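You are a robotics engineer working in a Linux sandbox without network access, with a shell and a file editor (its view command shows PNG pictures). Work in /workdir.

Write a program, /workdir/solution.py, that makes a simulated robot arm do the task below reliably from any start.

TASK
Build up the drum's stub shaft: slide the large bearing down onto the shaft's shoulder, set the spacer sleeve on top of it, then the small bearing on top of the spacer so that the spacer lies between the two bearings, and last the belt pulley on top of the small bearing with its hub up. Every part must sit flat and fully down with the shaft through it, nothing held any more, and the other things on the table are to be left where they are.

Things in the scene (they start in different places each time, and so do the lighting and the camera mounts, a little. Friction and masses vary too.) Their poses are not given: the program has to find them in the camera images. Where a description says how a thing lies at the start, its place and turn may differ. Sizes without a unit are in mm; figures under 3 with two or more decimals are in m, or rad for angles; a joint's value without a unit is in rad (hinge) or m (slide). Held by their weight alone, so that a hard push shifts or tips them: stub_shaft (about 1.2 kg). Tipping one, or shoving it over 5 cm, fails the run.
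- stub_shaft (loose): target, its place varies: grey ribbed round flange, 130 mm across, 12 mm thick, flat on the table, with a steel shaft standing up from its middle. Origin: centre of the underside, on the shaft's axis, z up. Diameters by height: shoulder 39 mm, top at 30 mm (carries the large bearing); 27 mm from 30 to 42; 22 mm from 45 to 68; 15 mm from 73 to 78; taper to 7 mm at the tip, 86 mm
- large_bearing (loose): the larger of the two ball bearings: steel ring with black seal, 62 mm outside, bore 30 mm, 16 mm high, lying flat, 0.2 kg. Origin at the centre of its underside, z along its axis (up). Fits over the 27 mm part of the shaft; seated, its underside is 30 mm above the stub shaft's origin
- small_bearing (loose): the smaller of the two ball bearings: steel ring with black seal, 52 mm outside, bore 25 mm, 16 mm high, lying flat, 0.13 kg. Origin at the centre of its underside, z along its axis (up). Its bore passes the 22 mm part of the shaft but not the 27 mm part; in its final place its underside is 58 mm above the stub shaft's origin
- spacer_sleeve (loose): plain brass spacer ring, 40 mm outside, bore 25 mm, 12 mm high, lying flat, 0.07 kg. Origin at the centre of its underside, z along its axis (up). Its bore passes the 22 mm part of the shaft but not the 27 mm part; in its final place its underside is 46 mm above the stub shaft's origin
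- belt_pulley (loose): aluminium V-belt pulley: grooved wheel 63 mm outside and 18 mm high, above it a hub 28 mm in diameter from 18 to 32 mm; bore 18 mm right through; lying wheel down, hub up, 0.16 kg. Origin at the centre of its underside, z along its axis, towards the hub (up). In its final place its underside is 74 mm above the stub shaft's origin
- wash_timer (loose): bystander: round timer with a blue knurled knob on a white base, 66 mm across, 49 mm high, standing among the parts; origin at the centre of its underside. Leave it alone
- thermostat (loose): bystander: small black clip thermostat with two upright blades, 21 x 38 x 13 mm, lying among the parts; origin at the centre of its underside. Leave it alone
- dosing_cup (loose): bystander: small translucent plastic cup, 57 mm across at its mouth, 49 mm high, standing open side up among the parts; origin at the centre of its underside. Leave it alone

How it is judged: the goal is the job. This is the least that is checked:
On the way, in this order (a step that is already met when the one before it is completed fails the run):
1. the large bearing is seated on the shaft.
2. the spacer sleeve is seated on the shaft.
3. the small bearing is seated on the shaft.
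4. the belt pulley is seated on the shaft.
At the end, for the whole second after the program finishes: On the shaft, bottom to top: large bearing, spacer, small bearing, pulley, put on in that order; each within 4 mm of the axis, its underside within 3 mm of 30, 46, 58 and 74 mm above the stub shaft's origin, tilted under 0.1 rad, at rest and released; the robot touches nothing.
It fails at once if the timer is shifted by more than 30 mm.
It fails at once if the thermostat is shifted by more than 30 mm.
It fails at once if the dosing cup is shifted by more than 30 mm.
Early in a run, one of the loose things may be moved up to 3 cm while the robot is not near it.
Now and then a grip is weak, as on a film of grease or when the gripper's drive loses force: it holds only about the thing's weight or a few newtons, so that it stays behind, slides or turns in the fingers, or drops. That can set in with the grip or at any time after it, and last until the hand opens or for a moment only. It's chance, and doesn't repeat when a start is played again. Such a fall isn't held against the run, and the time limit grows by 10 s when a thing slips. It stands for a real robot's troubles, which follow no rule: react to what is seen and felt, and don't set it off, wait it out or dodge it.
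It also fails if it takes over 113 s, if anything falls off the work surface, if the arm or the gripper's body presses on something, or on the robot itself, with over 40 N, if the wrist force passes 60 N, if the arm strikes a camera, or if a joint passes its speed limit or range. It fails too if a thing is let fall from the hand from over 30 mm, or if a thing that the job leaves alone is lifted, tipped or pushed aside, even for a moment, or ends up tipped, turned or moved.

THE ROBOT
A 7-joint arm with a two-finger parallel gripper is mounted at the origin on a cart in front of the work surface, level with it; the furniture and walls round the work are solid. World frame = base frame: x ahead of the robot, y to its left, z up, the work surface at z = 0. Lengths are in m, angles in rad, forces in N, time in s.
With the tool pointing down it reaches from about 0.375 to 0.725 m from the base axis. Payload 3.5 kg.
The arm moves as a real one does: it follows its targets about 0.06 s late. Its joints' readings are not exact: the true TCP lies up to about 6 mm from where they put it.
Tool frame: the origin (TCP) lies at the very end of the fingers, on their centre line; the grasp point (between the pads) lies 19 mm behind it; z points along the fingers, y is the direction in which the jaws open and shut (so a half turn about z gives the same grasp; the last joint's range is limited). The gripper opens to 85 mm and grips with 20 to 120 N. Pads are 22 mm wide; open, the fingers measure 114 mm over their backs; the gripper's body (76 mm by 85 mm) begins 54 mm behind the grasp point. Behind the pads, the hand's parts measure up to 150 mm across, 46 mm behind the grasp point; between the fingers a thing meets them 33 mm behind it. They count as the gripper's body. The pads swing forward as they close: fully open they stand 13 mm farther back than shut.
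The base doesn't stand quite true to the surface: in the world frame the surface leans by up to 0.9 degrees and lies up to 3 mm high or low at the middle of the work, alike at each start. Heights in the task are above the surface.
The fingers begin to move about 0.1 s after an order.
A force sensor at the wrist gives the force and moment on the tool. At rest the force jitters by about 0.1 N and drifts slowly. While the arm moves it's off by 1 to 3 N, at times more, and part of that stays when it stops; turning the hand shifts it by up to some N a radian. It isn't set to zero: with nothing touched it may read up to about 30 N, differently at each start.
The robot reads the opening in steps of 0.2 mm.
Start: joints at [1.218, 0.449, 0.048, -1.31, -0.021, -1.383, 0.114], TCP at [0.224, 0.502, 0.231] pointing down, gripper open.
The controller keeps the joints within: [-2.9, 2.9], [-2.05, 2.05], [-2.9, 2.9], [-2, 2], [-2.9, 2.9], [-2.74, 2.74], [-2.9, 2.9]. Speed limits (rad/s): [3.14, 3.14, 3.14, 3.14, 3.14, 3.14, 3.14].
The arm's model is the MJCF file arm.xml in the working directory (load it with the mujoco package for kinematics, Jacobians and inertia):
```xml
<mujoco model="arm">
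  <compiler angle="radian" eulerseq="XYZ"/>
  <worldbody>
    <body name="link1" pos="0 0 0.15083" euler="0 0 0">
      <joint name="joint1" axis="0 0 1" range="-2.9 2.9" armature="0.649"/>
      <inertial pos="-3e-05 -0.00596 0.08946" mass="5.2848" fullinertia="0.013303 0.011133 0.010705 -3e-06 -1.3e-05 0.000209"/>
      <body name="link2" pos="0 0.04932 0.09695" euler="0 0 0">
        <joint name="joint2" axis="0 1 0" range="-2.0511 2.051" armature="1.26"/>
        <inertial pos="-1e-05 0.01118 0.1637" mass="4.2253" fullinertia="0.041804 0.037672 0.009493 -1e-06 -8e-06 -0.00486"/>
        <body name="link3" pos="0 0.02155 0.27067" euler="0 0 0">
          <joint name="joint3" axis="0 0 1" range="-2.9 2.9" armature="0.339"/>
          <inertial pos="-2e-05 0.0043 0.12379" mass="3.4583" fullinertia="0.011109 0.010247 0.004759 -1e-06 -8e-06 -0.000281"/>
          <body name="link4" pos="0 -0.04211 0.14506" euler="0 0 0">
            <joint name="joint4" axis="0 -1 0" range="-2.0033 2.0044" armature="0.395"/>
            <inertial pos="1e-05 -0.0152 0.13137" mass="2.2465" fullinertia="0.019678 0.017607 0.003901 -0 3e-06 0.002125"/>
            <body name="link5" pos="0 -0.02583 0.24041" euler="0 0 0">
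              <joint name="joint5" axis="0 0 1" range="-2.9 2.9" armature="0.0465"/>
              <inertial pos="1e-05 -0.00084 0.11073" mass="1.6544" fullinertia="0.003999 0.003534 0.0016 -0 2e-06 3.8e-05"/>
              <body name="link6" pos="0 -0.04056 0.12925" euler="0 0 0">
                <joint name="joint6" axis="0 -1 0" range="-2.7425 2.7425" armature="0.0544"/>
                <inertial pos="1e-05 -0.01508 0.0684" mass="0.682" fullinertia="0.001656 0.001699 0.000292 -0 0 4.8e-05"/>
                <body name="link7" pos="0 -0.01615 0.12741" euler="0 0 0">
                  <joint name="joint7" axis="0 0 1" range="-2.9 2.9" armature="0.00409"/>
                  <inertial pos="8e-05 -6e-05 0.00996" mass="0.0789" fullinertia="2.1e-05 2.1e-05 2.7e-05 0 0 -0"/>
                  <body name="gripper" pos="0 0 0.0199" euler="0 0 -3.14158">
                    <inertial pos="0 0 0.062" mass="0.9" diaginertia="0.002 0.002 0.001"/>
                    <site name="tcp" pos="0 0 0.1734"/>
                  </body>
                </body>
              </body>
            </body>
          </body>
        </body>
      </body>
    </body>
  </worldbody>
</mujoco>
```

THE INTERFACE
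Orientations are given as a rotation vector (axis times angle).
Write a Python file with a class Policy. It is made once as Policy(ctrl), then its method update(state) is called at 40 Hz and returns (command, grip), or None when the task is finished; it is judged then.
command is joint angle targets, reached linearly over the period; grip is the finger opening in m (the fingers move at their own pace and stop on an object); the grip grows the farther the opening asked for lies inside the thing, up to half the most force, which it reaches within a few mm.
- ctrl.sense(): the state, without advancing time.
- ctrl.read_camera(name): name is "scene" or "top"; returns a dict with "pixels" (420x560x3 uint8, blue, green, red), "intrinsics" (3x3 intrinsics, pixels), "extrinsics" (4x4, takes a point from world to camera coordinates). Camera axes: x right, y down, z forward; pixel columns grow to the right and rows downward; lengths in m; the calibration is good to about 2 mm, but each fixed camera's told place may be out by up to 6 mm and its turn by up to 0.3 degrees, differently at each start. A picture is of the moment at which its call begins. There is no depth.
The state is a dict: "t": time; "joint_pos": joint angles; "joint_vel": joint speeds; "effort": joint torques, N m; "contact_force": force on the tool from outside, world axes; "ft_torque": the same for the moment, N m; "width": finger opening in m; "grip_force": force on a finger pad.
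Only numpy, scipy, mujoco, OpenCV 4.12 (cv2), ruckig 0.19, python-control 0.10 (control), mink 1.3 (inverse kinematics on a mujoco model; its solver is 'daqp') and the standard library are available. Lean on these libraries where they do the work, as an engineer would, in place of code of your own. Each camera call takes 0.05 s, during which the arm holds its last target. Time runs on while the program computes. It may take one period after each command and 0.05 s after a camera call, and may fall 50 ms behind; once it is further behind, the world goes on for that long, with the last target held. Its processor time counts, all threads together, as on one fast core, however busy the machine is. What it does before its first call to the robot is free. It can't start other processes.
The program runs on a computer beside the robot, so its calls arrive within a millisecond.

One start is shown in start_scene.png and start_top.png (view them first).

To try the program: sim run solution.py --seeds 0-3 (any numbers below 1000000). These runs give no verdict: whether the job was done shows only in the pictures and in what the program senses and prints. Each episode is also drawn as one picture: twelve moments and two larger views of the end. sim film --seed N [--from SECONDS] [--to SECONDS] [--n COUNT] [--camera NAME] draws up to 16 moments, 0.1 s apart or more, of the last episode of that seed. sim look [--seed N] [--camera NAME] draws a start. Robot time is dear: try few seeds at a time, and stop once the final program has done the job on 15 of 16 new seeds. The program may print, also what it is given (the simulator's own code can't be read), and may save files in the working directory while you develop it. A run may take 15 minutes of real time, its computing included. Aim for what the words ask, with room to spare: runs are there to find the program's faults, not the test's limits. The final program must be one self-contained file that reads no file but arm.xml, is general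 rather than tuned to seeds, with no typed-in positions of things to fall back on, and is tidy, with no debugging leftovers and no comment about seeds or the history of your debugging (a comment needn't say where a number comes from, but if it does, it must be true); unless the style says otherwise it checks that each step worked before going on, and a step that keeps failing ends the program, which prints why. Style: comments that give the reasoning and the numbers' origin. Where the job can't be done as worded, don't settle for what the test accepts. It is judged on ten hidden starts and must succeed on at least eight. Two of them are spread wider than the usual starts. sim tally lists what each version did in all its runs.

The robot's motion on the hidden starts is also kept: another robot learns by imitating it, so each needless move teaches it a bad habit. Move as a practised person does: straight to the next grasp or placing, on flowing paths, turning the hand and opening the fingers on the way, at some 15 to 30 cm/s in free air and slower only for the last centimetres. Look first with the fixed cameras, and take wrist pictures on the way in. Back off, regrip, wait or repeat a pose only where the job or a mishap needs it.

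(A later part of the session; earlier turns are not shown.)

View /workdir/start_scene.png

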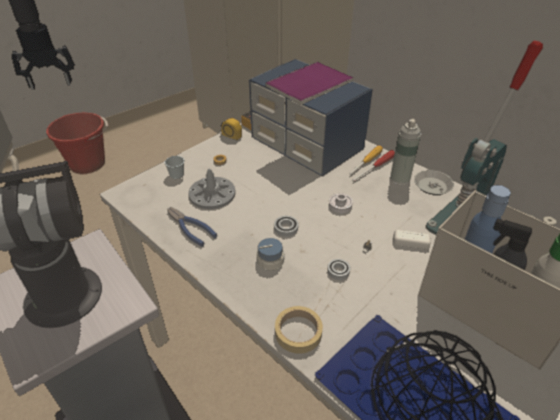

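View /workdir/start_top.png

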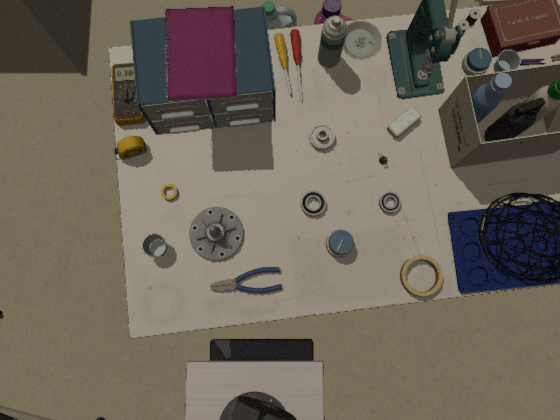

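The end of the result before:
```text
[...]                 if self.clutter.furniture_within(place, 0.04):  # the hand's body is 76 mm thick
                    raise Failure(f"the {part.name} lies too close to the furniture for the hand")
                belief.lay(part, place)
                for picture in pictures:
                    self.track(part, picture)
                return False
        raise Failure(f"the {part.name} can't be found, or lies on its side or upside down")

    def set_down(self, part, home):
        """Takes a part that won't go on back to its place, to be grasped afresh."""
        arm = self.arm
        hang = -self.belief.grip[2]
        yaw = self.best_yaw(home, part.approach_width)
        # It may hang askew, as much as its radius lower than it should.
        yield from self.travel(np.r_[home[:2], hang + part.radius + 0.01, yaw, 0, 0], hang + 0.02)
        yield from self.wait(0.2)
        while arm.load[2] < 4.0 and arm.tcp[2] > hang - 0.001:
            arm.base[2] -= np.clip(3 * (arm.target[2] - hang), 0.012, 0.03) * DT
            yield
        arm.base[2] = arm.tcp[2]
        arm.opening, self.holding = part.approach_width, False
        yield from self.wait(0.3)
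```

```bash
cd /workdir && sed -n 1,420p solution.py
```

```bash
cd /workdir && sed -n 420,800p solution.py
```

```bash
cd /workdir && sed -n 800,1170p solution.py
```

```text
"""Builds up the stub shaft: large bearing, spacer, small bearing, pulley.

Seeing    Every part is a solid of revolution, so it is drawn as a camera should see it and the
          drawing is fitted to the picture.
Knowing   The cameras' told poses are out by more than the 1.5 mm radial play of the bores. One
          Kalman filter holds the cameras' errors, the things' places and the part's place in the
          hand. Seeing the held part and the shaft in the same picture cancels those errors.
Moving    A move is a sum of overlapping jerk-limited strokes, which rounds its corners.
Feeling   The wrist force guards each descent, centres a bore on the tapers and tells the seat.

Lengths are in m unless a name or comment says mm. Places are in the bench frame (see BENCH).
"""
from collections import deque
from dataclasses import dataclass
from itertools import product

import cv2
import mink
import mujoco
import numpy as np
import ruckig
from scipy.optimize import approx_fprime, brentq, minimize
from scipy.spatial.transform import Rotation

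cv2.setNumThreads(1)
MM = 1e-3
DT = 1 / 40
UP = np.array([0.0, 0.0, 1.0])


class Mishap(Exception):
    """A step went wrong and is worth another try."""


class Bump(Mishap):
    """The wrist felt something where nothing should be."""


class Slip(Mishap):
    """The fingers lost the part, or hold it too weakly to lift it."""

    def __init__(self, place, what):
        super().__init__(what)
        self.place = place  # where the part would be, were it still held


class Failure(Exception):
    """The job can't go on."""


def rigid(turn=(0, 0, 0), shift=(0, 0, 0)):
    matrix = np.eye(4)
    matrix[:3, :3] = cv2.Rodrigues(np.array(turn, float))[0]
    matrix[:3, 3] = shift
    return matrix


def attitude(yaw, lean_x=0.0, lean_y=0.0):
    """A turn about the vertical, then a lean about a level axis."""
    return (rigid((lean_x, lean_y, 0)) @ rigid(yaw * UP))[:3, :3]


def lean_of(axis):
    """The lean that takes the vertical to this axis."""
    return Rotation.align_vectors(axis, UP)[0].as_rotvec()[:2]


# ------------------------------------------------------------------------------------ the things
# A shape lists surfaces in the order a camera above sees them cover each other. Sizes in mm:
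#   ("wall", r0, z0, r1, z1, surface)   ("face", r, z, surface)   ("bore", r, z0, z1, surface)
# Sizes are the task's, but for the seals' radii (fitted to pictures) and the pulley's groove and
# the flange's boss (judged from pictures).

@dataclass(frozen=True)
class Thing:
    name: str
    shape: tuple
    radius: float
    height: float
    seat: float = 0.0       # height of the underside on the finished shaft
    grip_width: float = 0.0
    grip_height: float = 0.0  # of the fingertips above the underside
    brass: bool = False
    likeness: float = 1.0   # how well the drawing can match; scores are divided by it

    @property
    def approach_width(self):
        """12 mm to spare on each side, for the cameras' error."""
        return min(self.grip_width + 0.024, 0.085)

    @property
    def release_width(self):
        return self.grip_width + 0.014


def bearing_shape(outside, bore, seal_in, seal_out):
    return (("wall", outside, 0, outside, 16, "side"), ("face", outside, 16, "steel"),
            ("face", seal_out, 16, "seal"), ("face", seal_in, 16, "steel"),
            ("bore", bore, 0, 16, "bore"))


SPACER_SHAPE = (("wall", 20, 0, 20, 12, "side"), ("face", 20, 12, "brass"),
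                ("bore", 12.5, 0, 12, "bore"))
PULLEY_SHAPE = (("wall", 31.5, 0, 31.5, 2, "side"), ("wall", 31.5, 2, 22, 7, "groove"),
                ("wall", 31.5, 15.5, 31.5, 18, "side"), ("face", 31.5, 18, "wheel"),
                ("face", 28.5, 18, "step"), ("face", 27, 18, "wheel"),
                ("wall", 14, 18, 14, 32, "hub"), ("face", 14, 32, "hub top"), ("bore", 9, 0, 32, "bore"))
PIN = ((13.5, 30), (13.5, 42), (11, 45), (11, 68), (7.5, 73), (7.5, 78), (3.5, 86))
SHAFT_SHAPE = (("wall", 65, 0, 65, 12, "rim"), ("face", 65, 12, "cast"),
               ("wall", 24, 12, 24, 22, "boss"), ("wall", 19.5, 22, 19.5, 30, "boss"),
               ("face", 19.5, 30, "steel"),
               *(("wall", *low, *high, "pin") for low, high in zip(PIN, PIN[1:])))

SHAFT = Thing("stub shaft", SHAFT_SHAPE, 0.065, 0.086, likeness=0.8)  # its ribs and holes aren't drawn
# The fingertips stay 3 mm or more above a ring's underside, so that they touch neither the table
# nor the part below. The pulley is taken by its hub: it then hangs upright by its own weight.
PARTS = (Thing("large bearing", bearing_shape(31, 15, 20, 26.2), 0.031, 0.016, 0.030, 0.062, 0.005),
         Thing("spacer", SPACER_SHAPE, 0.020, 0.012, 0.046, 0.040, 0.003, brass=True),
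         Thing("small bearing", bearing_shape(26, 12.5, 17.2, 21.5), 0.026, 0.016, 0.058, 0.052, 0.0035),
         Thing("pulley", PULLEY_SHAPE, 0.0315, 0.032, 0.074, 0.028, 0.021))
THINGS = (SHAFT, *PARTS)
OVER_CLUTTER = 0.055  # the tallest bystander is 49 mm high

# Rough brightness against the table's in the same light, and the share of the light that is left
# in a shadow; fitted to pictures. They serve the coarse search only: the fine fit frees all colours.
TONE = {"table": 1.0, "side": 0.85, "steel": 1.0, "seal": 0.37, "bore": 0.85, "brass": 0.8, "groove": 1.0,
        "wheel": 1.0, "step": 0.85, "hub": 0.85, "hub top": 1.0, "cast": 0.68, "rim": 0.67, "boss": 0.8, "pin": 0.77}
AMBIENT = 0.7


# --------------------------------------------------------------------------------------- the arm
# Bench frame -> base frame. z = 0 is the surface as the joint readings put it, from touching it
# with the fingertips across the work area. The task says its lean is alike at each start.
BENCH = rigid(turn=(0.0064, -0.0115, 0), shift=(0, 0, 0.0004))
TOOL_DOWN = np.diag([1.0, -1.0, -1.0])  # tool frame <-> hand frame, whose z points up the hand
SWIVEL = -0.55          # joint 3: with the elbow leaning out, joint 4 stays in range down to 0.38 m
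REACH = (0.36, 0.74)    # the task's 0.375 to 0.725, and the cameras' error
FREE_SPEED = 0.27
NEAR_SPEED = 0.06       # the last centimetres to a grasp
LAG = 0.075             # the task's 0.06 s, and half a period of interpolation


def pad_setback(width):
    """How far the fingertips stand behind the TCP; measured by touching the table."""
    return np.interp(width, [0, 0.030, 0.045, 0.060, 0.072, 0.085],
                     [0, 0.0003, 0.0019, 0.0048, 0.0079, 0.0126])


def reachable_yaw(yaw, place):
    """The same grasp with the hand half a turn round, if the last joint needs that. It stands at
    about (bearing - yaw - 0.3) and ends at -2.9."""
    return yaw - np.pi if yaw - np.arctan2(place[1], place[0]) > 2.3 else yaw


def hand_boxes(width):
    """The hand as boxes (half x, inner y, outer y, bottom, top) about the TCP, mirrored in y:
    fingers, linkage and body. From the task's sizes, the linkage's rounded up."""
    tips, jaw = pad_setback(width), width / 2
    return ((0.012, jaw, jaw + 0.0145, tips, tips + 0.040),
            (0.018, max(jaw - 0.008, 0), jaw + 0.032, tips + 0.035, 0.110),
            (0.038, 0, 0.043, 0.073, 0.330))


class Stroke:
    """A rest-to-rest change of the pose (x, y, z, yaw, lean about x, lean about y, elbow swivel),
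    which may bow sideways."""

    def __init__(self, change, speed, bow=0.0):
        self.change = np.r_[change, np.zeros(7 - len(change))]
        self.bow = bow
        self.start = 0.0
        # A turn counts as 0.2 m a radian, which holds it to 1.35 rad/s at full speed.
        self.length = max(np.linalg.norm(self.change[:3]), 0.2 * np.abs(self.change[3:]).max(), 1e-5)
        goal = ruckig.InputParameter(1)
        goal.target_position = [self.length]
        goal.max_velocity, goal.max_acceleration, goal.max_jerk = [speed], [0.9], [5.0]
        self.profile = ruckig.Trajectory(1)
        ruckig.Ruckig(1).calculate(goal, self.profile)
        self.duration = self.profile.duration

    @property
    def end(self):
        return self.start + self.duration

    def time_at(self, distance):
        """Time from the stroke's start until it has covered the distance."""
        if not 0 < distance < self.length - 1e-6:
            return 0.0 if distance <= 0 else self.duration
        return brentq(lambda t: self.profile.at_time(t)[0][0] - distance, 0, self.duration)

    def at_share(self, share):
        offset = self.change * share
        if self.bow:
            dx, dy = self.change[:2] / np.linalg.norm(self.change[:2])
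            offset[:2] += 4 * share * (1 - share) * self.bow * np.array([-dy, dx])
        return offset

    def at(self, clock):
        time = np.clip(clock - self.start, 0, self.duration)
        return self.at_share(self.profile.at_time(time)[0][0] / self.length)


class Arm:
    """Turns strokes into joint targets, with the tool pointing down."""

    def __init__(self):
        self.model = mujoco.MjModel.from_xml_path("arm.xml")
        self.data = mujoco.MjData(self.model)
        self.solver = mink.Configuration(self.model)
        self.tool_task = mink.FrameTask("tcp", "site", position_cost=10.0, orientation_cost=3.0)
        self.elbow_task = mink.PostureTask(self.model, cost=np.eye(7)[2] * 0.3)
        # The model's ranges are a little wider than the controller's, hence the margin.
        self.limits = [mink.ConfigurationLimit(self.model, min_distance_from_limits=0.02)]
        self.strokes = []
        self.clock = 0.0    # the strokes' time: it stands while a picture is taken
        self.pace = 1.0
        self.history = deque(maxlen=12)
        self.trim = np.zeros(2)
        self.base = None

    def read(self, state):
        self.time, self.width = state["t"], state["width"]
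        self.force = np.array(state["contact_force"])
        self.grip_force = state["grip_force"]
        self.data.qpos[:] = state["joint_pos"]
        mujoco.mj_kinematics(self.model, self.data)
        self.joints = (self.data.xpos[2:] - BENCH[:3, 3]) @ BENCH[:3, :3]
        self.tcp = (self.data.site_xpos[0] - BENCH[:3, 3]) @ BENCH[:3, :3]
        self.hand = BENCH[:3, :3].T @ self.data.site_xmat[0].reshape(3, 3) @ TOOL_DOWN
        if self.base is None:
            self.solver.update(self.data.qpos)
            yaw = np.arctan2(self.hand[1, 0], self.hand[0, 0])
            self.base = np.r_[self.tcp, yaw, lean_of(self.hand[:, 2]), self.data.qpos[2]]
            self.free_force = self.force
            self.opening = self.width

    @property
    def load(self):
        """The wrist force less what it read when the hand last moved freely."""
        return self.force - self.free_force

    def tare(self):
        """Follows the sensor's wandering zero, unless something is being touched."""
        if np.linalg.norm(self.load) < 5.0:
            self.free_force = self.free_force + 0.12 * self.load

    @property
    def target(self):
        return self.base + sum(stroke.at(self.clock) for stroke in self.strokes)

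    @property
    def goal(self):
        """Where the strokes under way will end."""
        return self.base + sum(stroke.change for stroke in self.strokes)

    def add(self, stroke, start=0.0):
        stroke.start = max(start, self.clock)
        self.strokes.append(stroke)
        return stroke

    def halt(self):
        self.base, self.strokes, self.pace = self.target, [], 1.0

    def command(self):
        self.clock += DT * self.pace
        self.base = self.base + sum(s.change for s in self.strokes if s.end <= self.clock)
        self.strokes = [s for s in self.strokes if s.end > self.clock]
        x, y, z, *angles, swivel = self.target

        # Joint friction leaves the TCP 2 to 4 mm off its path for half a second (measured).
        # Feeding back the sideways error, at a gain below one because of the lag, cuts that.
        self.history.append((self.time + DT / 2, x, y))
        times, xs, ys = np.array(self.history).T
        due = [np.interp(self.time - LAG + DT / 2, times, values) for values in (xs, ys)]
        self.trim += 0.35 * (0.4 * np.clip(due - self.tcp[:2], -0.003, 0.003) - self.trim)

        tool = rigid(shift=(x + self.trim[0], y + self.trim[1], z))
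        tool[:3, :3] = attitude(*angles) @ TOOL_DOWN
        self.tool_task.set_target(mink.SE3.from_matrix(BENCH @ tool))
        self.elbow_task.set_target(np.eye(7)[2] * swivel)
        before = self.solver.q
        for _ in range(2):
            velocity = mink.solve_ik(self.solver, [self.tool_task, self.elbow_task], DT, "daqp",
                                     damping=1e-4, limits=self.limits)
            self.solver.integrate_inplace(velocity, DT)
        step = self.solver.q - before
        self.solver.update(before + step / max(1, np.abs(step).max() / (2.2 * DT)))  # limit: 3.14 rad/s
        return self.solver.q, self.opening

    def outline(self):
        """Corner points of convex pieces that together cover the hand and the arm."""
        pieces = [self.tcp + np.array(list(product((-x, x), (side * y0, side * y1), (z0, z1)))) @ self.hand.T
                  for x, y0, y1, z0, z1 in hand_boxes(self.width) for side in (-1, 1)]
        cube = 0.055 * np.array(list(product((-1, 1), repeat=3)))
        return pieces + [np.vstack([a + cube, b + cube]) for a, b in zip(self.joints[:4], self.joints[1:5])]


# ---------------------------------------------------------------------------------------- seeing
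BLUR = {"top": 0.45, "scene": 0.75}  # pixels, fitted to pictures
FINE = 4                             # drawings have this many points to a pixel
CIRCLE = np.array([(np.cos(a), np.sin(a), 0) for a in np.linspace(0, 2 * np.pi, 40, endpoint=False)])


def project(camera, points):
    image = points @ camera[:, :3].T + camera[:, 3]
    return image[..., :2] / image[..., 2:]


def back_project(camera, pixel, z):
    x, y, scale = np.linalg.solve(np.c_[camera[:, :2], camera[:, 2] * z + camera[:, 3]], np.r_[pixel, 1])
    return np.array([x / scale, y / scale, z])


def cylinder(place, radius, bottom, top):
    return place + np.vstack([CIRCLE * radius + UP * bottom, CIRCLE * radius + UP * top])


def disc(radius):
    return cv2.getStructuringElement(cv2.MORPH_ELLIPSE, (2 * radius + 1,) * 2)


def detail(image):
    """Drops what changes slowly across a picture, which is mostly light and shade."""
    return image - cv2.GaussianBlur(image, (0, 0), 2.5)


def crop(image, corner, size):
    columns, rows = (np.clip(np.arange(c, c + s), 0, n - 1)
                     for c, s, n in zip(corner, size, image.shape[1::-1]))
    return image[np.ix_(rows, columns)]


class Picture:
    def __init__(self, name, shot, arm, table_colour=None):
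        self.name = name
        self.intrinsics = np.array(shot["intrinsics"])
        self.extrinsics = np.array(shot["extrinsics"]) @ BENCH
        self.eye = np.linalg.inv(self.extrinsics)[:3, 3]
        self.tcp, self.hand, self.robot = arm.tcp, arm.hand, arm.outline()
        if table_colour is None:  # most of what lies within reach is bare table
            spots = np.array(list(product(np.linspace(0.35, 0.65, 20), np.linspace(-0.3, 0.3, 30), [0])))
            columns, rows = np.int32(project(self.intrinsics @ self.extrinsics[:3], spots)).T
            table_colour = np.median(shot["pixels"][rows, columns], axis=0)
        self.table_colour = table_colour
        self.colour = np.float32(shot["pixels"]) / np.float32(table_colour)
        blue, green, red = cv2.split(self.colour)
        # Logarithms make contrast the same in light and shade; the offsets tame noise in the dark.
        self.grey = detail(np.log((blue + green + red) / 3 + 0.25))
        self.blueness = detail(np.log((blue + 0.1) / (red + 0.1)))


class Drawing:
    """A thing as a camera would see it in a pose, and the fitting of that to the picture."""

    def __init__(self, thing, picture, camera, place, lean=(0, 0), hidden_by=()):
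        self.thing, self.picture, self.camera, self.place = thing, picture, camera, place
        self.turn = attitude(0, *lean)
        self.origin = project(camera, place)
        outlines = [np.vstack([self.ring(*step[1:3]), self.ring(*step[3:5])]) if step[0] == "wall"
                    else self.ring(*step[1:3]) for step in thing.shape]
        extent = np.vstack(outlines)
        self.corner = np.int32(np.floor(extent.min(0))) - 4
        self.size = np.int32(np.ceil(extent.max(0))) + 5 - self.corner
        # Each surface with the last step that draws it. The table is number 0.
        self.surfaces = {"table": ("face", np.inf, 0), **{step[-1]: step for step in thing.shape}}
        self.labels = np.zeros(self.size[::-1] * FINE, np.uint8)
        for step, outline in zip(thing.shape, outlines):
            label = list(self.surfaces).index(step[-1])
            if step[0] == "bore":
                mouth = self.area([self.ring(step[1], step[3])])
                self.labels[mouth] = label
                self.labels[mouth & self.area([outline])] = 0
            else:
                self.labels[self.area([outline])] = label
        # The fit uses the thing and two pixels round it, less what is hidden and one pixel round that.
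        hidden = self.area([project(camera, piece) for piece in hidden_by])
        region = self.shrink(cv2.dilate(np.uint8(self.labels > 0), disc(9))) > 0.5
        self.mask = region & (self.shrink(cv2.dilate(np.uint8(hidden), disc(5))) < 0.3)
        self.in_view = self.mask.sum() / region.sum()

    def ring(self, radius, z, shift=0.0):
        """Pixels of a circle of the shape, in mm. Filling paints about 0.35 mm beyond an outline."""
        return project(self.camera, self.place + ((CIRCLE * (radius - 0.35) + UP * z) @ self.turn.T + shift) * MM)

    def area(self, outlines):
        canvas = np.zeros_like(self.labels)
        for outline in outlines:
            points = np.int32(np.round(((outline - self.corner + 0.5) * FINE - 0.5) * 16))
            cv2.fillConvexPoly(canvas, cv2.convexHull(points), 1, cv2.LINE_8, 4)
        return canvas > 0

    def shrink(self, image, scale=1):
        return cv2.resize(np.float32(image), tuple(self.size * scale), interpolation=cv2.INTER_AREA)

    def soften(self, image, scale=1):
        return cv2.GaussianBlur(self.shrink(image, scale), (0, 0), scale * BLUR[self.picture.name])

    def brightness(self, light):
        """Matt shading with cast shadows. light: the way to the lamp, scaled to z = 1; or None for
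        a thing in the hand's shadow, seen against the lit table."""
        tone = np.float32([TONE[surface] for surface in self.surfaces])[self.labels]
        if light is None:
            return tone * np.where(self.labels > 0, AMBIENT, 1)
        # A wall's normal follows from how far a point lies to the side of the axis, as seen.
        facing = (self.picture.eye - self.place) * (1, 1, 0)
        facing /= np.linalg.norm(facing)
        side = np.cross(UP, facing)
        to_mm = np.linalg.inv((project(self.camera, self.place + MM * np.array([side, facing])) - self.origin).T)[0]
        columns, rows = ((np.arange(n * FINE) + 0.5) / FINE - 0.5 + c for n, c in zip(self.size, self.corner - self.origin))
        across = to_mm[0] * columns + to_mm[1] * rows[:, None]
        lit = np.ones(self.labels.shape)
        for label, (kind, radius, z, *rest) in enumerate(self.surfaces.values()):
            here = self.labels == label
            if kind != "face":
                slope = np.arctan2(radius - rest[0], rest[1] - z) if kind == "wall" else 0.0
                sine = np.clip(across[here] / (radius + 2), -1, 1) * (-1 if kind == "bore" else 1)
                level = sine * (side @ light) + np.sqrt(1 - sine ** 2) * (facing @ light)
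                lit[here] = np.maximum(level * np.cos(slope) + np.sin(slope), 0)
                if slope < 0.8:  # steep walls are taken to be free of cast shadows
                    continue
```

```text
                    continue
                z = rest[1] - 2
            if label or self.place[2] < 0.003:  # the table is shaded only by what lies on it
                shadow = self.area([np.vstack([self.ring(r, h, (z - h) * light) for r, h in (step[1:3], step[3:5])])
                                    for step in self.thing.shape if step[0] == "wall" and step[2] >= z])
                if not label:
                    shadow &= ~self.area([self.ring(step[1], step[3], -step[3] * light)
                                          for step in self.thing.shape if step[0] == "bore"])
                lit[here & shadow] = 0
        return tone * (AMBIENT + (1 - AMBIENT) * lit)

    def scores(self, reach, light):
        """Normalised correlation with the picture for each shift up to reach pixels (or a pair)."""
        if self.in_view < 0.3:
            return np.zeros(np.broadcast_to(2 * reach + 1, 2)[::-1], np.float32)
        if self.thing.brass:  # its colour shows in any light
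            image, pattern = self.picture.blueness, self.soften(self.labels == 0)
        else:
            image, pattern = self.picture.grey, np.log(self.soften(self.brightness(light)) + 0.25)
        image = crop(image, self.corner - reach, self.size + 2 * reach)
        mask, pattern = np.float32(self.mask), detail(pattern)
        pattern = (pattern - pattern[self.mask].mean()) * mask
        match, total, squares = (cv2.matchTemplate(a, b, cv2.TM_CCORR)
                                 for a, b in ((image, pattern), (image, mask), (image * image, mask)))
        energy = (pattern * pattern).sum()
        # The added energy keeps faint marks on the table from scoring.
        spread = squares - total ** 2 / mask.sum() + 0.15 * energy
        return match / np.sqrt(spread * energy + 1e-9) / self.thing.likeness

    def search(self, reach, light):
        """The best score, and the shift that gives it."""
        _, score, _, best = cv2.minMaxLoc(self.scores(reach, light))
        return score, np.array(best) - reach

    def refine(self, shift):
        """The pixel of the thing's origin, to about a tenth. Gauss-Newton on the shift, with the
        surfaces' colours solved for each time and misfits (shadow edges, ribs) weighted down."""
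        seen = crop(self.picture.colour, self.corner + shift, self.size)[self.mask]
        v, u = ((index - index.mean()) / index.std() for index in np.nonzero(self.mask))
        one = np.ones_like(u)
        # A face has one colour, a wall's varies across it, and the ground's in both directions.
        terms = [(k, term) for k, step in enumerate(self.surfaces.values()) for term in
                 ((one, u, v, u * v, u * u, v * v) if k == 0 else (one,) if step[0] == "face" else (one, u, u * u))]
        # Each surface's share of each pixel, kept at half-pixel steps for shifting.
        shares = np.dstack([self.soften(self.labels == k, 2) for k in range(len(self.surfaces))])
        which, shading = [k for k, _ in terms], np.array([term for _, term in terms]).T

        def basis(offset):
            sample = np.c_[2 * np.eye(2), 0.5 - 2 * offset]
            cover = cv2.warpAffine(shares, sample, tuple(self.size), borderMode=cv2.BORDER_REPLICATE,
                                   flags=cv2.INTER_LINEAR | cv2.WARP_INVERSE_MAP)
            return cover[self.mask][:, which] * shading

        offset, weight = np.zeros(2), one
        for _ in range(6):
            design = basis(offset)
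            weighted = design.T * weight
            solve = np.linalg.solve(weighted @ design + 0.01 * np.eye(len(which)), weighted)
            colours = solve @ seen
            misfit = seen - design @ colours
            slopes = [(basis(offset + step) - basis(offset - step)) @ colours * 2 for step in np.eye(2) / 4]
            slopes = np.stack([slope - design @ (solve @ slope) for slope in slopes], axis=-1)
            error = np.sqrt((misfit ** 2).mean(1))
            weight = 1 / (1 + (error / max(2 * np.median(error), 0.02)) ** 2)
            normal = np.einsum("n,nca,ncb->ab", weight, slopes, slopes) + 1e-6 * np.eye(2)
            offset += np.clip(np.linalg.solve(normal, np.einsum("n,nca,nc->a", weight, slopes, misfit)), -0.6, 0.6)
        return self.origin + shift + offset


# --------------------------------------------------------------------------------------- knowing
class Belief:
    """Extended Kalman filter over the poses' errors, the things' places and the grip."""

    CAMERA = {"top": slice(0, 6), "scene": slice(6, 12)}  # turn, shift
    ROBOT = slice(12, 18)   # true bench against the one the joints read: turn, shift
    GRIP = slice(18, 21)    # the held part's origin from the TCP, along the hand's x, y and up
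    PLACE = {thing: slice(21 + 3 * k, 24 + 3 * k) for k, thing in enumerate(THINGS)}
    MID_WORK = rigid(shift=(0.55, 0, 0))

    def __init__(self):
        self.mean = np.zeros(21 + 3 * len(THINGS))
        # The joints' errors are the same at each start; this is the filter's own estimate of their
        # effect, pooled over trial runs.
        self.mean[self.ROBOT] = 0.0008, 0.0008, 0.0025, -0.002, 0.0024, -0.0018
        # Deviations: about half the task's bounds of 0.3 degrees and 6 mm.
        self.cov = np.diag(np.r_[([0.0022] * 3 + [0.003] * 3) * 3, np.zeros(len(self.mean) - 18)] ** 2)

    def place(self, thing):
        return self.mean[self.PLACE[thing]].copy()

    @property
    def grip(self):
        return self.mean[self.GRIP].copy()

    def camera(self, picture, state=None):
        state = self.mean if state is None else state
        own, robot = (rigid(*state[part].reshape(2, 3)) for part in (self.CAMERA[picture.name], self.ROBOT))
        robot = self.MID_WORK @ robot @ np.linalg.inv(self.MID_WORK)
        return picture.intrinsics @ (own @ picture.extrinsics @ robot)[:3]

    def restart(self, part, value, deviation):
        self.mean[part] = value
        self.cov[part, :] = self.cov[:, part] = 0
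        self.loosen(part, deviation)

    def loosen(self, part, deviation):
        self.cov[part, part] += np.diag(np.square(deviation))

    def observe(self, predict, measured, deviation):
        """Takes a measurement in, unless it is over four deviations from what was expected."""
        slope = np.atleast_2d(approx_fprime(self.mean, predict, 1e-6))
        spread = slope @ self.cov @ slope.T + deviation ** 2 * np.eye(len(slope))
        surprise = measured - predict(self.mean)
        if surprise @ np.linalg.solve(spread, surprise) > 4 ** 2:
            return False
        gain = np.linalg.solve(spread, slope @ self.cov).T
        self.mean += gain @ surprise
        self.cov -= gain @ spread @ gain.T
        return True

    def lay(self, thing, place):
        """Starts a thing's place afresh: anywhere near, but at that height."""
        self.restart(self.PLACE[thing], place, (0.03, 0.03, 0.0004))

    def see(self, thing, picture, pixel, deviation):
        return self.observe(lambda state: project(self.camera(picture, state), state[self.PLACE[thing]]),
                            pixel, deviation)

    def held_place(self, picture, state=None):
        return picture.tcp + picture.hand @ (self.mean if state is None else state)[self.GRIP]

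    def see_held(self, picture, pixel, deviation):
        return self.observe(lambda state: project(self.camera(picture, state), self.held_place(picture, state)),
                            pixel, deviation)

    def take(self, part, tcp, hand):
        """The jaws centre a part between them; along the pads and in height it stays as it lay."""
        self.restart(self.GRIP, 0.0, (0.05, 0.0003, 0.05))
        self.observe(lambda state: ((state[self.PLACE[part]] - tcp) @ hand - state[self.GRIP])[::2],
                     np.zeros(2), 0.0006)


class Clutter:
    """Whatever else stands on the bench, as points (x, y, height, weight) on a 5 mm grid."""

    CELL = 0.005

    def __init__(self, top, side, belief, known):
        xs, ys = np.arange(0.2, 0.9, self.CELL), np.arange(-0.65, 0.6, self.CELL)
        places = np.dstack(np.meshgrid(xs, ys))

        def flatten(image, picture, z=0.0):
            grid = np.array([[self.CELL, 0, xs[0]], [0, self.CELL, ys[0]], [0, 0, z], [0, 0, 1]])
            return cv2.warpPerspective(image, belief.camera(picture) @ grid, (len(xs), len(ys)),
                                       flags=cv2.INTER_LINEAR | cv2.WARP_INVERSE_MAP, borderValue=1)

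        def close(mask, radius):
            return cv2.morphologyEx(np.uint8(mask), cv2.MORPH_CLOSE, disc(radius))

        def wider_than(mask, radius):
            return cv2.morphologyEx(np.uint8(mask), cv2.MORPH_OPEN, disc(radius))

        # Not bare table: a colour or an edge beyond what its stains and scratches show in pictures.
        busy = {picture: close((np.abs(picture.colour - 1).max(2) > 0.17) | (np.abs(picture.grey) > 0.05), 3)
                for picture in (top, side)}
        covered = flatten(busy[top], top)
        # The floor beside the bench is no obstacle, so only the bare table's hull counts, drawn out
        # 30 cm to the back and right, where the bench runs on under the clutter.
        rim = cv2.convexHull(cv2.findNonZero(wider_than(1 - covered, 6)))
        rim = cv2.convexHull(np.vstack([rim + np.int32(step) for step in product((0, 60), (0, -60))]))
        covered &= cv2.fillConvexPoly(np.zeros_like(covered), rim, 1)
        for thing in known:  # these move, so they are added where they stand when asked
            covered[np.linalg.norm(places - belief.place(thing)[:2], axis=2) < thing.radius + 0.012] = 0

        # Small things reach as high as the side view shows no table through them.
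        height, filled = 0.015 * covered, covered.copy()
        for z in np.arange(0.015, OVER_CLUTTER, 0.01):
            filled &= flatten(busy[top], top, z) & flatten(busy[side], side, z)
            height[filled > 0] = min(z + 0.01, OVER_CLUTTER)
        # A patch over 6 cm wide that looks alike from both sides is most likely a shadow. It still
        # counts a little, as a plain wall can look so too.
        above, aslant = (cv2.GaussianBlur(flatten(picture.colour, picture), (0, 0), 1) for picture in (top, side))
        shadow = wider_than(np.abs(above - aslant).max(2) < 0.09, 6)
        # Anything else over 9 cm wide is furniture, and is taken to stand higher than the hand goes.
        furniture = cv2.dilate(wider_than(close(covered & (1 - shadow), 3), 9), disc(2)) & close(covered, 3) & (1 - shadow)
        height[furniture > 0] = 0.2
        self.points = np.dstack([places, height, np.where(shadow, 0.08, 1.0)])[height > 0]

    def add(self, points):
        self.points = np.vstack([self.points, self.weighed(points)])

    def furniture_within(self, place, distance):
        tall = self.points[self.points[:, 2] > 2 * OVER_CLUTTER]
        return (np.linalg.norm(tall[:, :2] - place[:2], axis=1) < distance).any()

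    @staticmethod
    def weighed(points):
        """Points on outlines lie sparser than the grid and are surely solid, so they count more."""
        return np.c_[points, np.full(len(points), 5.0)]

    def crowding(self, pose, width, also=()):
        """Cost of what comes within 15 mm of the hand: a cell that touches it counts its weight."""
        points = np.vstack([self.points[np.abs(self.points[:, :2] - pose[:2]).max(1) < 0.1],
                            *map(self.weighed, also)])
        x, y, z = ((points[:, :3] - pose[:3]) @ attitude(pose[3])).T
        gap = np.full(len(points), np.inf)
        for half_x, _, half_y, bottom, _ in hand_boxes(width):
            outside = np.maximum([np.abs(x) - half_x, np.abs(y) - half_y, 2 * (bottom - z)], 0)
            gap = np.minimum(gap, np.linalg.norm(outside, axis=0))
        return np.maximum(1 - gap / 0.015, 0) ** 2 @ points[:, 3]


# --------------------------------------------------------------------------------------- the job
# Correlation scores. In trial pictures, things in the light scored 0.6 to 0.9 and clutter up to 0.5.
SEEN, SURE = 0.45, 0.55
OVER_SHAFT = SHAFT.height + 0.005
CARRY_HEIGHT = 0.115    # of a held part's underside: room to swing down onto the shaft
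MOST_LEAN = 0.8         # beyond this the hand's body would meet the table before the pads a part
# The fingers are sent 11 mm inside a part. A sound grip then reads about 60 N and, the pads giving,
# 3 mm less than the part's size (measured); with the part gone they close on.
SQUEEZE, LOST, FIRM = 0.011, 0.007, 20.0
TRIES = 6


class Policy:
    """The steps are generators: each yield lets one control period pass."""

    def __init__(self, ctrl):
        self.ctrl = ctrl
        self.arm = Arm()
        self.belief = Belief()
        self.clutter = self.scene_eye = None
        self.table_colour = {}
        self.light = UP         # the way to the lamp; overhead until measured
        self.stack = []         # the parts seated so far
        self.lean = None        # of the present part, if it has fallen onto something
        self.unseen = set()     # parts whose place is only a guess so far
        self.holding = False
        self.steps = self.job()

    def update(self, state):
        self.arm.read(state)
        try:
            next(self.steps)
        except StopIteration:
            return None
        except (Failure, Mishap) as why:
            print(f"Stopped at {self.arm.time:.1f} s: {why}")
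            return None
        return self.arm.command()

    def job(self):
        self.survey()
        for part in PARTS:
            yield from self.install(part)
            self.stack.append(part)
        # The fingertips end 3 cm above the pulley's hub.
        away = self.arm.add(Stroke(UP * max(0.135 - self.arm.goal[2], 0), FREE_SPEED))
        while self.arm.clock < away.end + LAG:
            yield
        print(f"Done at {self.arm.time:.1f} s: all four parts are seated")

    def install(self, part):
        if part in self.unseen:
            yield from self.search(part)
        home = self.belief.place(part)  # a free, flat place to which it can go back
        trouble = None
        for _ in range(TRIES):
            try:
                if trouble and (yield from self.recover(part, trouble, home)):
                    print(f"{self.arm.time:.1f} s, {part.name}: seen to be seated")
                    return
                yield from self.pick(part)
                if self.lean is None:
                    home = self.belief.place(part)
                yield from self.carry(part)
                yield from self.slide_down(part)
                return
            except Mishap as mishap:
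                print(f"{self.arm.time:.1f} s, {part.name}: {mishap}")
                trouble = mishap
        raise Failure(f"the {part.name} was not seated in {TRIES} tries; in the last, {trouble}")

    @property
    def waiting(self):
        """The parts after the present one whose places are known."""
        return [part for part in PARTS[len(self.stack) + 1:] if part not in self.unseen]

    # ---- looking

    def picture(self, name):
        self.arm.read(self.ctrl.sense())
        picture = Picture(name, self.ctrl.read_camera(name), self.arm, self.table_colour.get(name))
        self.table_colour[name] = picture.table_colour
        return picture

    def drawing(self, thing, picture, place, hidden_by=(), lean=(0, 0)):
        return Drawing(thing, picture, self.belief.camera(picture), place, lean, [*picture.robot, *hidden_by])

    def candidates(self, thing, picture):
        """The three likeliest places of a thing lying flat within reach. Its look changes with
        the angle of view, so it is drawn anew for each 13 cm tile."""
        camera, found = self.belief.camera(picture), []
        for x, y in product(np.arange(0.18, 0.75, 0.13), np.arange(-0.52, 0.55, 0.13)):
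            if REACH[0] - 0.08 < np.hypot(x, y) < REACH[1] + 0.06:
                drawing = Drawing(thing, picture, camera, np.array([x, y, 0]))
                score, shift = drawing.search(31, self.light)
                place = back_project(camera, drawing.origin + shift, 0)
                if REACH[0] - 0.03 < np.linalg.norm(place) < REACH[1] + 0.03:
                    found.append((score, place))
        best = []
        for _, place in sorted(found, key=lambda item: -item[0]):
            if all(np.linalg.norm(place - other) > 0.02 for other in best):
                best.append(place)
        return best[:3]

    def spot(self, thing, pictures):
        """(score, place, views) of the likeliest candidate; a view is (drawing, score, shift)."""
        options = []
        for place in self.candidates(thing, pictures[0]):
            drawings = [self.drawing(thing, picture, place) for picture in pictures]
            # The cameras may disagree by some 2 cm, or 7 pixels.
            views = [(d, *d.search(reach, self.light)) for d, reach in zip(drawings, (2, 7))]
            options.append((np.mean([score for _, score, _ in views]), place, views))
        return max(options, key=lambda option: option[0])

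    def measure_light(self, drawings):
        """Climbs from overhead to the lamp direction whose shading fits the drawings best."""
        def fit(light):
            return sum(drawing.search(7, light)[0] for drawing in drawings)

        for step, count in ((0.65, 8), (0.3, 5), (0.15, 4)):
            self.light = max([self.light, *(self.light + step * CIRCLE[::len(CIRCLE) // count])], key=fit)

    def survey(self):
        """Finds the five things. Seeing them in both pictures also squares the cameras."""
        pictures = [self.picture("top"), self.picture("scene")]
        *plain, pulley = THINGS
        found = {thing: self.spot(thing, pictures) for thing in plain}
        # The pulley is as bright as the table and shows only by its shading, so that comes first.
        self.measure_light([view[0] for thing in plain if not thing.brass for view in found[thing][2]])
        found[pulley] = self.spot(pulley, pictures)
        for thing, (_, place, views) in found.items():
            self.belief.lay(thing, place)
            views = [(drawing, *drawing.search(7, self.light)) for drawing, _, _ in views]
            if np.mean([score for _, score, _ in views]) < (SEEN if thing is SHAFT else SURE):
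                self.unseen.add(thing)  # perhaps in the arm's shadow, which will move
                continue
            for drawing, score, shift in views:
                if score > SEEN:
                    self.belief.see(thing, drawing.picture, drawing.refine(shift), 0.15)
        if SHAFT in self.unseen:
            raise Failure("the stub shaft is not to be seen within reach")
        self.scene_eye = pictures[1].eye
        self.clutter = Clutter(*pictures, self.belief, set(THINGS) - self.unseen)

    def stack_outline(self):
        place = self.belief.place(SHAFT)
        return [cylinder(place, part.radius, part.seat, part.seat + part.height) for part in self.stack]

    def track(self, thing, picture, hidden_by=()):
        """Looks for a thing within 4 cm of its place and takes that in. False if it isn't seen."""
        belief, place = self.belief, self.belief.place(thing)
        drawing = self.drawing(thing, picture, place, [*hidden_by, *self.stack_outline()])
        reach = np.int32(np.ceil((drawing.ring(40, 0) - drawing.origin).max(0)))
        score, shift = drawing.search(reach, self.light)
        if score < SURE:
            return False
        pixel = drawing.refine(shift)
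        belief.loosen(belief.PLACE[thing], (0.0007, 0.0007, 0))  # a small nudge is always possible
        if not belief.see(thing, picture, pixel, 0.3):  # too far off for that: it has been moved
            belief.lay(thing, back_project(drawing.camera, pixel, place[2]))
            belief.see(thing, picture, pixel, 0.3)
        return True

    def see_held(self, part, picture, deviation):
        """Measures the part's place in the hand. In deep shade it may not show; the place then
        stays as reckoned at the grasp, and the force does the rest."""
        belief = self.belief
        drawing = self.drawing(part, picture, belief.held_place(picture), lean=lean_of(picture.hand[:, 2]))
        score, shift = max((drawing.search(5, light) for light in (self.light, None)), key=lambda found: found[0])
```

```text
        score, shift = max((drawing.search(5, light) for light in (self.light, None)), key=lambda found: found[0])
        if score < SURE:
            return
        pixel = drawing.refine(shift)
        if not belief.see_held(picture, pixel, deviation):
            # Too far off for the cameras' error: it has slid, which its weight makes likeliest downwards.
            belief.loosen(belief.GRIP, (0.002, 0, 0.006))
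            belief.see_held(picture, pixel, deviation)

    def sighting(self, part, pictures, place, lean=(0, 0), reach=0):
        """Mean score of a part in this pose, over the pictures in which it would show."""
        shaft, scores = self.belief.place(SHAFT), []
        for picture in pictures:
            if np.linalg.norm((place - shaft)[:2]) < 0.02:  # on the shaft: only the tip is in front
                low = place[2] + part.height
                hidden_by = [cylinder(shaft, 0.008, low, SHAFT.height)] if low < SHAFT.height else []
            else:
                hidden_by = [piece for piece in (cylinder(shaft, 0.011, 0.03, SHAFT.height), *self.stack_outline())
                             if np.linalg.norm(piece.mean(0) - picture.eye) < np.linalg.norm(place - picture.eye)]
            drawing = self.drawing(part, picture, place, hidden_by, lean)
            if drawing.in_view > 0.5:
                scores.append(drawing.search(reach, self.light)[0])
        # One view alone is more easily fooled.
        return np.mean(scores) - 0.12 * (len(scores) == 1) if scores else 0.0

    def find_flat(self, part, pictures):
        """(score, place) of the best sight of a part flat on the table, clear of the other things."""
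        others = (SHAFT, *self.waiting)
        places = [place for picture in pictures for place in self.candidates(part, picture)
                  if all(np.linalg.norm(place - self.belief.place(other)) > other.radius + part.radius - 0.004
                         for other in others)]
        return max(((self.sighting(part, pictures, place, reach=1), place) for place in places),
                   key=lambda found: found[0], default=(0.0, None))

    def find_raised(self, part, pictures, near):
        """(score, place, lean) of a part that fell on something, within 12 cm of near. For each
        lean, the top view's best match gives a ray, and the side view a height along it. The best
        of these, and the part's seat, are then tuned to both views."""
        cameras = [self.belief.camera(picture) for picture in pictures]
        leans = [(0.0, 0.0)] + [angle * CIRCLE[k, :2] for angle, step in ((0.25, 5), (0.5, 4), (0.8, 4), (1.4, 4))
                                for k in range(0, len(CIRCLE), step)]
        ranked = []
        for lean in leans:
            top, side = (Drawing(part, picture, camera, np.r_[near[:2], 0.02], lean)
                         for picture, camera in zip(pictures, cameras))
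            score, shift = top.search(50, self.light)
            ray = np.array([back_project(cameras[0], top.origin + shift, z) for z in np.arange(0, 0.095, 0.002)])
            columns, rows = np.clip(np.int32(np.round(project(cameras[1], ray) - side.origin)) + 90, 0, 180).T
            along = cv2.dilate(side.scores(90, self.light), disc(1))[rows, columns]
            ranked.append((score + along.max(), np.r_[ray[along.argmax()], lean]))
        guesses = [guess for _, guess in sorted(ranked, key=lambda item: -item[0])[:2]]
        guesses.append(np.r_[self.belief.place(SHAFT) + UP * part.seat, 0, 0])
        steps = np.vstack([np.zeros(5), np.diag([0.002, 0.002, 0.003, 0.12, 0.12])])
        best = min((minimize(lambda pose: -self.sighting(part, pictures, pose[:3], pose[3:]), guess,
                             method="Nelder-Mead", options=dict(initial_simplex=guess + steps, maxfev=80))
                    for guess in guesses), key=lambda result: result.fun)
        return -best.fun, best.x[:3], best.x[3:]

    # ---- moving

    def wait(self, seconds):
        for _ in range(round(seconds / DT)):
            yield

    def follow(self, until, holding=None, limit=20.0):
        """Runs the strokes up to a time, watching the grip and the wrist force."""
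        arm = self.arm
        least = np.linalg.norm(arm.load)  # closing pads press a part on the table with 10 to 25 N
        while arm.clock < until:
            yield
            if holding:
                self.check_grip(holding)
            arm.tare()
            least = min(least, np.linalg.norm(arm.load))
            if np.linalg.norm(arm.load) > least + limit:
                arm.halt()
                arm.base[:3] = arm.tcp
                raise Bump("the hand met something")

    def brake(self):
        while self.arm.strokes and self.arm.pace > 0.1:
            self.arm.pace -= 0.1
            yield
        self.arm.halt()

    def check_grip(self, part):
        arm = self.arm
        place = arm.tcp + arm.hand @ self.belief.grip
        if arm.width < part.grip_width - LOST:
            self.holding = False
            raise Slip(place, "it slipped out of the fingers")
        # Still within 4 mm of the table, a weak grip is better renewed than carried on with.
        if arm.grip_force < FIRM and place[2] < 0.004:
            arm.opening, self.holding = part.approach_width, False
            raise Slip(place, "the grip went weak")

    def best_yaw(self, place, width, at_shaft=False):
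        """Jaws across the scene camera's line of sight, so that it sees a part between them and
        measures best the very direction the jaws shift it in; turned from there for room."""
        sight = np.arctan2(*(place - self.scene_eye)[1::-1])
        others = [cylinder(self.belief.place(part), part.radius, 0, part.height) for part in self.waiting]
        if not at_shaft:
            shaft = self.belief.place(SHAFT)
            others += [cylinder(shaft, SHAFT.radius, 0, 0.012), cylinder(shaft, 0.02, 0, SHAFT.height),
                       *self.stack_outline()]
        turns = np.radians(np.arange(-90, 91, 7.5))
        costs = [self.clutter.crowding(np.r_[place, sight + turn], width, others) + 4 * turn ** 2 for turn in turns]
        return reachable_yaw(sight + turns[np.argmin(costs)], place)

    def crossing(self, start, end, z):
        """The level stroke between two poses, bowed only as much as tall things or the arm's
        inner reach ask for."""
        change = np.r_[end[:2] - start[:2], 0, end[3:6] - start[3:6], SWIVEL - start[6]]
        if np.linalg.norm(change[:2]) < 0.08:
            return Stroke(change, FREE_SPEED)
        options = []
        for bow in (0, 0.02, -0.02, 0.04, -0.04, 0.07, -0.07, 0.1, -0.1):
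            stroke = Stroke(change, FREE_SPEED, bow)
            poses = [np.r_[start[:2], z, start[3:]] + stroke.at_share(s) for s in np.linspace(0.06, 0.94, 12)]
            radii = np.array([np.hypot(*pose[:2]) for pose in poses])
            cost = sum(self.clutter.crowding(pose, 0.085) for pose in poses) \
                + 2000 * (np.maximum(REACH[0] - radii, 0) + np.maximum(radii - REACH[1], 0)).sum()
            options.append((cost + 150 * abs(bow), stroke))
            if cost == 0:
                break
        return min(options, key=lambda option: option[0])[1]

    def gates(self, place, lowest):
        """Pairs (TCP height, distance): below that height the hand may stray only that far from
        place. One is for the bystanders, one for the shaft. lowest: what hangs below the TCP."""
        room = np.linalg.norm((self.belief.place(SHAFT) - place[:3])[:2]) - 0.085
        return (OVER_CLUTTER + lowest, 0.006), (OVER_SHAFT + lowest, max(room, 0.003))

    def rise_and_cross(self, end, top, lowest):
        """Lifts the TCP to top, and sets off for above end as early as the gates allow."""
        arm, start = self.arm, self.arm.goal
        rise = arm.add(Stroke(UP * max(top - start[2], 0), FREE_SPEED))
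        cross = self.crossing(start, end, top)
        return arm.add(cross, rise.start + max(rise.time_at(height - start[2]) - cross.time_at(distance)
                                               for height, distance in self.gates(start, lowest)))

    def travel(self, end, lowest, opening=None):
        """Up, over and down to a pose; hands back control a little before arriving."""
        arm = self.arm
        if np.linalg.norm(end[:2] - arm.goal[:2]) < 0.006 and np.abs(end[3:6] - arm.goal[3:6]).max() < 0.1:
            yield from self.follow(arm.add(Stroke(end - arm.goal[:6], FREE_SPEED)).end - 0.22)
            return
        top = max(OVER_SHAFT + lowest + 0.015, end[2])
        cross = self.rise_and_cross(end, top, lowest)
        if arm.goal[2] > top + 0.02:  # from high up, come down along the way
            glide = Stroke(UP * (top - arm.goal[2]), np.clip(0.15 / cross.duration, 0.04, FREE_SPEED))
            arm.add(glide, cross.end - 0.2 - glide.duration)
        top = arm.goal[2]
        down = Stroke(UP * (end[2] - top), FREE_SPEED)
        arm.add(down, cross.start + max(cross.time_at(cross.length - distance) - down.time_at(top - height)
                                        for height, distance in self.gates(end, lowest)))
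        yield from self.follow(cross.start + cross.time_at(0.01))
        if opening:
            arm.opening = opening
        yield from self.follow(max(stroke.end for stroke in arm.strokes) - 0.22 if arm.strokes else 0)

    # ---- the steps

    def grasp_pose(self, part):
        lean = np.zeros(2) if self.lean is None else self.lean
        axis = attitude(0, *lean)[:, 2]
        place = self.belief.place(part) + axis * (part.grip_height - pad_setback(part.grip_width))
        yaw = self.best_yaw(place, part.approach_width)
        if np.linalg.norm(lean) > 0.12:  # jaws level, or the lower finger would meet the table
            turn = (np.arctan2(axis[1], axis[0]) - yaw + np.pi / 2) % np.pi - np.pi / 2
            yaw = reachable_yaw(yaw + turn, place)
        return np.r_[place, yaw, lean]

    def approach(self, part):
        """Brings the open fingers astride the part."""
        arm, belief = self.arm, self.belief
        pose = self.grasp_pose(part)
        # The fast move ends with the fingertips 3 cm above the part; the slow one overlaps its end.
        stand_off = part.height + 0.03 - part.grip_height \
            + pad_setback(part.grip_width) - pad_setback(part.approach_width)
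        above = pose + np.r_[attitude(0, *pose[4:])[:, 2] * stand_off, 0, 0, 0]
        if np.linalg.norm(above[:2] - arm.goal[:2]) < 0.006:  # already over it, after a slip
            above[2] = np.clip(arm.goal[2], pose[2], above[2])
        lowest = 0.05 * np.linalg.norm(pose[4:]) - pad_setback(min(part.approach_width, arm.opening))
        yield from self.travel(above, lowest, part.approach_width)

        if self.lean is None:  # a last look, as it may have been moved since
            self.track(part, self.picture("scene"))
            if np.linalg.norm(belief.place(part)[:2] - pose[:2]) > 0.006:
                pose = self.grasp_pose(part)
                shift = arm.add(Stroke((pose - arm.goal[:6]) * (1, 1, 0, 1, 0, 0), 0.15))
                yield from self.follow(shift.end - 0.3)
            pose[:2] = belief.place(part)[:2]
        try:
            last = arm.add(Stroke(pose[:3] - arm.goal[:3], NEAR_SPEED))
            yield from self.follow(last.end - 0.08, limit=8.0)  # the fingers take 0.1 s to start
        except Bump:
            arm.base[2] += 0.0015
            # Beside a fallen part, the fingertips may just have met what it lies on.
            if self.lean is None or np.linalg.norm(arm.tcp - pose[:3]) > 0.005:
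                tips = np.outer((-1, 1), arm.hand[:, 1]) * (arm.width / 2 + 0.007)
                self.clutter.add(arm.tcp + tips + 0.02 * UP)  # so the next try turns the hand
                raise

    def pick(self, part):
        arm, belief = self.arm, self.belief
        yield from self.approach(part)
        arm.opening = part.grip_width - SQUEEZE
        deadline = arm.time + 0.6  # closing takes 0.3 s
        while arm.grip_force < 2 * FIRM or arm.width > part.grip_width + 0.002:
            yield
            if arm.load[2] > 12.0:  # the pads swing forward as they close
                arm.base[2] += 0.0006
            if arm.time > deadline and -LOST < arm.width - part.grip_width < 0.002:
                raise Slip(belief.place(part), "the grip is weak")
            if arm.time > deadline:
                raise Mishap(f"the fingers closed to {arm.width / MM:.0f} mm, so not on the part")
        self.holding = True
        picture = self.picture("scene")
        belief.take(part, picture.tcp, picture.hand)
        self.see_held(part, picture, 0.4)
        if not self.track(SHAFT, picture):  # the arm may be in the way
            self.track(SHAFT, self.picture("top"))

    def over_shaft(self, yaw):
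        return (self.belief.place(SHAFT) - attitude(yaw) @ self.belief.grip)[:2]

    def carry(self, part):
        """Brings the part over the shaft's tip, already sinking, and lines the two up by sight."""
        arm, belief = self.arm, self.belief
        hang = -belief.grip[2]
        if self.lean is not None:  # it may lie under the stack's edge, so draw it out the way the hand came
            yield from self.follow(arm.add(Stroke(arm.hand[:, 2] * 0.03, 0.15)).end - 0.25, part)
        self.lean = None
        yaw = self.best_yaw(belief.place(SHAFT) + UP * (part.seat + hang), part.release_width, at_shaft=True)
        cross = self.rise_and_cross(np.r_[self.over_shaft(yaw), 0, yaw, 0, 0], CARRY_HEIGHT + hang, hang)
        dip = Stroke(UP * (SHAFT.height + 0.015 + hang - arm.goal[2]), 0.05)
        arm.add(dip, cross.end + 0.1 - dip.duration)
        yield from self.follow(cross.end - 0.05, part)

        picture = self.picture("scene")
        belief.loosen(belief.GRIP, (0.001, 0.001, 0.0005))  # the arm's error differs from place to place
        self.see_held(part, picture, 0.25)
        self.track(SHAFT, picture, [cylinder(belief.held_place(picture), part.radius, 0, part.height)])
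        shift = arm.add(Stroke(self.over_shaft(yaw) - arm.goal[:2], 0.15))
        if shift.length > 0.004:
            yield from self.follow(shift.end - 0.1, part)

    def slide_down(self, part):
        """Lowers the part, giving way to the tapers, until the seat is felt; then lets go."""
        arm = self.arm
        seat = part.seat - self.belief.grip[2]
        speed, lowest, progress_time = 0.0, np.inf, arm.time
        while True:
            yield
            self.check_grip(part)
            left = arm.tcp[2] - seat
            if part.seat + left > SHAFT.height + 0.003:
                arm.tare()
            push, sideways = arm.load[2], np.linalg.norm(arm.load[:2])
            felt = push > 3.5 and abs(left) < 0.002
            if left < lowest - 0.001:
                lowest, progress_time = left, arm.time
            if felt or left < -0.002 or arm.time > progress_time + 1.0:
                break
            # Yield at 2.5 mm/s a newton, past the sensor's error while moving.
            if sideways > 1.2:
                arm.base[:2] += arm.load[:2] / sideways * min(0.0025 * (sideways - 1.2), 0.015) * DT
            # The arm is 7 to 25 N/mm stiff (measured), so the seat is met at 12 mm/s, and on any
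            # touch the target is drawn back to just below where the hand is.
            cruise = np.clip(5 * (arm.target[2] - seat), 0.012, 0.045)
            speed = min(speed + 0.25 * DT, cruise * np.clip(1.25 - push / 8, -0.3, 1))
            arm.base[2] -= speed * DT
            if push > 4.0:
                arm.base[2] += max(arm.tcp[2] - 0.0015 - arm.target[2], 0)
        arm.base[2] += max(arm.tcp[2] - 0.0004 - arm.target[2], 0)
        # Stopped short but well over the tip, it has probably slid or turned in the fingers and
        # will settle by itself; a fall of 20 mm is well under the 30 allowed.
        if left > min(0.020, SHAFT.height - part.seat - 0.005):
            raise Mishap(f"it stuck {left / MM:.0f} mm above its seat")
        yield from self.release(part)
        if not felt:
            raise Mishap("its seat was not felt where it should be")
        print(f"{arm.time:.1f} s, {part.name}: seated, felt {left / MM:+.1f} mm from the height expected")

    def release(self, part):
        """Opens the fingers, and meanwhile looks whether the waiting parts are still in their places."""
        arm = self.arm
        arm.opening, self.holding = part.release_width, False
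        yield
        for name in ("top", "scene") if self.waiting else ():
            picture = self.picture(name)
            for other in self.waiting:
                self.track(other, picture)
        deadline = arm.time + 1.0
        while arm.width < part.grip_width + 0.004:
            yield
            if arm.time > deadline:
                raise Failure("the fingers don't open")

    # ---- after a mishap

    def recover(self, part, trouble, home):
        """Empties the hand and finds the part again. True if it turns out to be seated."""
        arm, belief = self.arm, self.belief
        yield from self.brake()
        if self.holding:
            yield from self.set_down(part, home)
        near_shaft = np.linalg.norm((arm.tcp - belief.place(SHAFT))[:2]) < 0.02
        arm.opening = part.release_width if near_shaft else part.approach_width
        self.lean = None
        yield from self.wait(0.3)  # the part comes to rest and the fingers open
        if isinstance(trouble, Slip) and np.linalg.norm(trouble.place - home) < 0.025:
            belief.restart(belief.PLACE[part], np.r_[trouble.place[:2], home[2]], (0.002, 0.002, 0.0004))
            return False  # it stayed behind, right under the hand
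        return (yield from self.search(part, fell_near=arm.tcp))

    def search(self, part, fell_near=None):
        """Finds a part whose place isn't known. True if it is on its seat."""
        arm, belief = self.arm, self.belief
        bearing = np.arctan2(arm.tcp[1], arm.tcp[0])
        # If the part can't be made out from here, the arm or its shadow is in the way. The arm then
        # swings left, away from both cameras' lines of sight, at most to where it started.
        for swing in (0, 0.55, 1.1):
            if swing:
                aside = attitude(min(bearing + swing, 1.15)) @ (0.48, 0, 0.2)
                yield from self.travel(np.r_[aside, arm.goal[3], 0, 0], 0.03)
                yield from self.wait(0.3)
            pictures = [self.picture("top"), self.picture("scene")]
            for picture in pictures:
                self.track(SHAFT, picture)
            flat, place = self.find_flat(part, pictures)
            if swing and fell_near is not None and flat < 0.8:  # a little tilt hardly spoils the flat match
                score, raised, lean = self.find_raised(part, pictures, fell_near)
                off_seat = np.linalg.norm(raised - belief.place(SHAFT) - UP * part.seat)
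                # Five free figures fit a little better than two, hence the handicap.
                if score > max(flat + 0.08, SURE):
                    if off_seat < 0.004 and np.linalg.norm(lean) < 0.15:
                        return True
                    if np.linalg.norm(lean) > MOST_LEAN:
                        break
                    belief.restart(belief.PLACE[part], raised, (0.002,) * 3)
                    self.lean = lean
                    return False
            if flat > (SEEN if swing > 1 else SURE):
                if self.clutter.furniture_within(place, 0.04):  # the hand's body is 76 mm thick
                    raise Failure(f"the {part.name} lies too close to the furniture for the hand")
                belief.lay(part, place)
                for picture in pictures:
                    self.track(part, picture)
                return False
        raise Failure(f"the {part.name} can't be found, or lies on its side or upside down")

    def set_down(self, part, home):
        """Takes a part that won't go on back to its place, to be grasped afresh."""
        arm = self.arm
        hang = -self.belief.grip[2]
        yaw = self.best_yaw(home, part.approach_width)
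        # It may hang askew, as much as its radius lower than it should.
        yield from self.travel(np.r_[home[:2], hang + part.radius + 0.01, yaw, 0, 0], hang + 0.02)
        yield from self.wait(0.2)
        while arm.load[2] < 4.0 and arm.tcp[2] > hang - 0.001:
            arm.base[2] -= np.clip(3 * (arm.target[2] - hang), 0.012, 0.03) * DT
            yield
        arm.base[2] = arm.tcp[2]
        arm.opening, self.holding = part.approach_width, False
        yield from self.wait(0.3)
```

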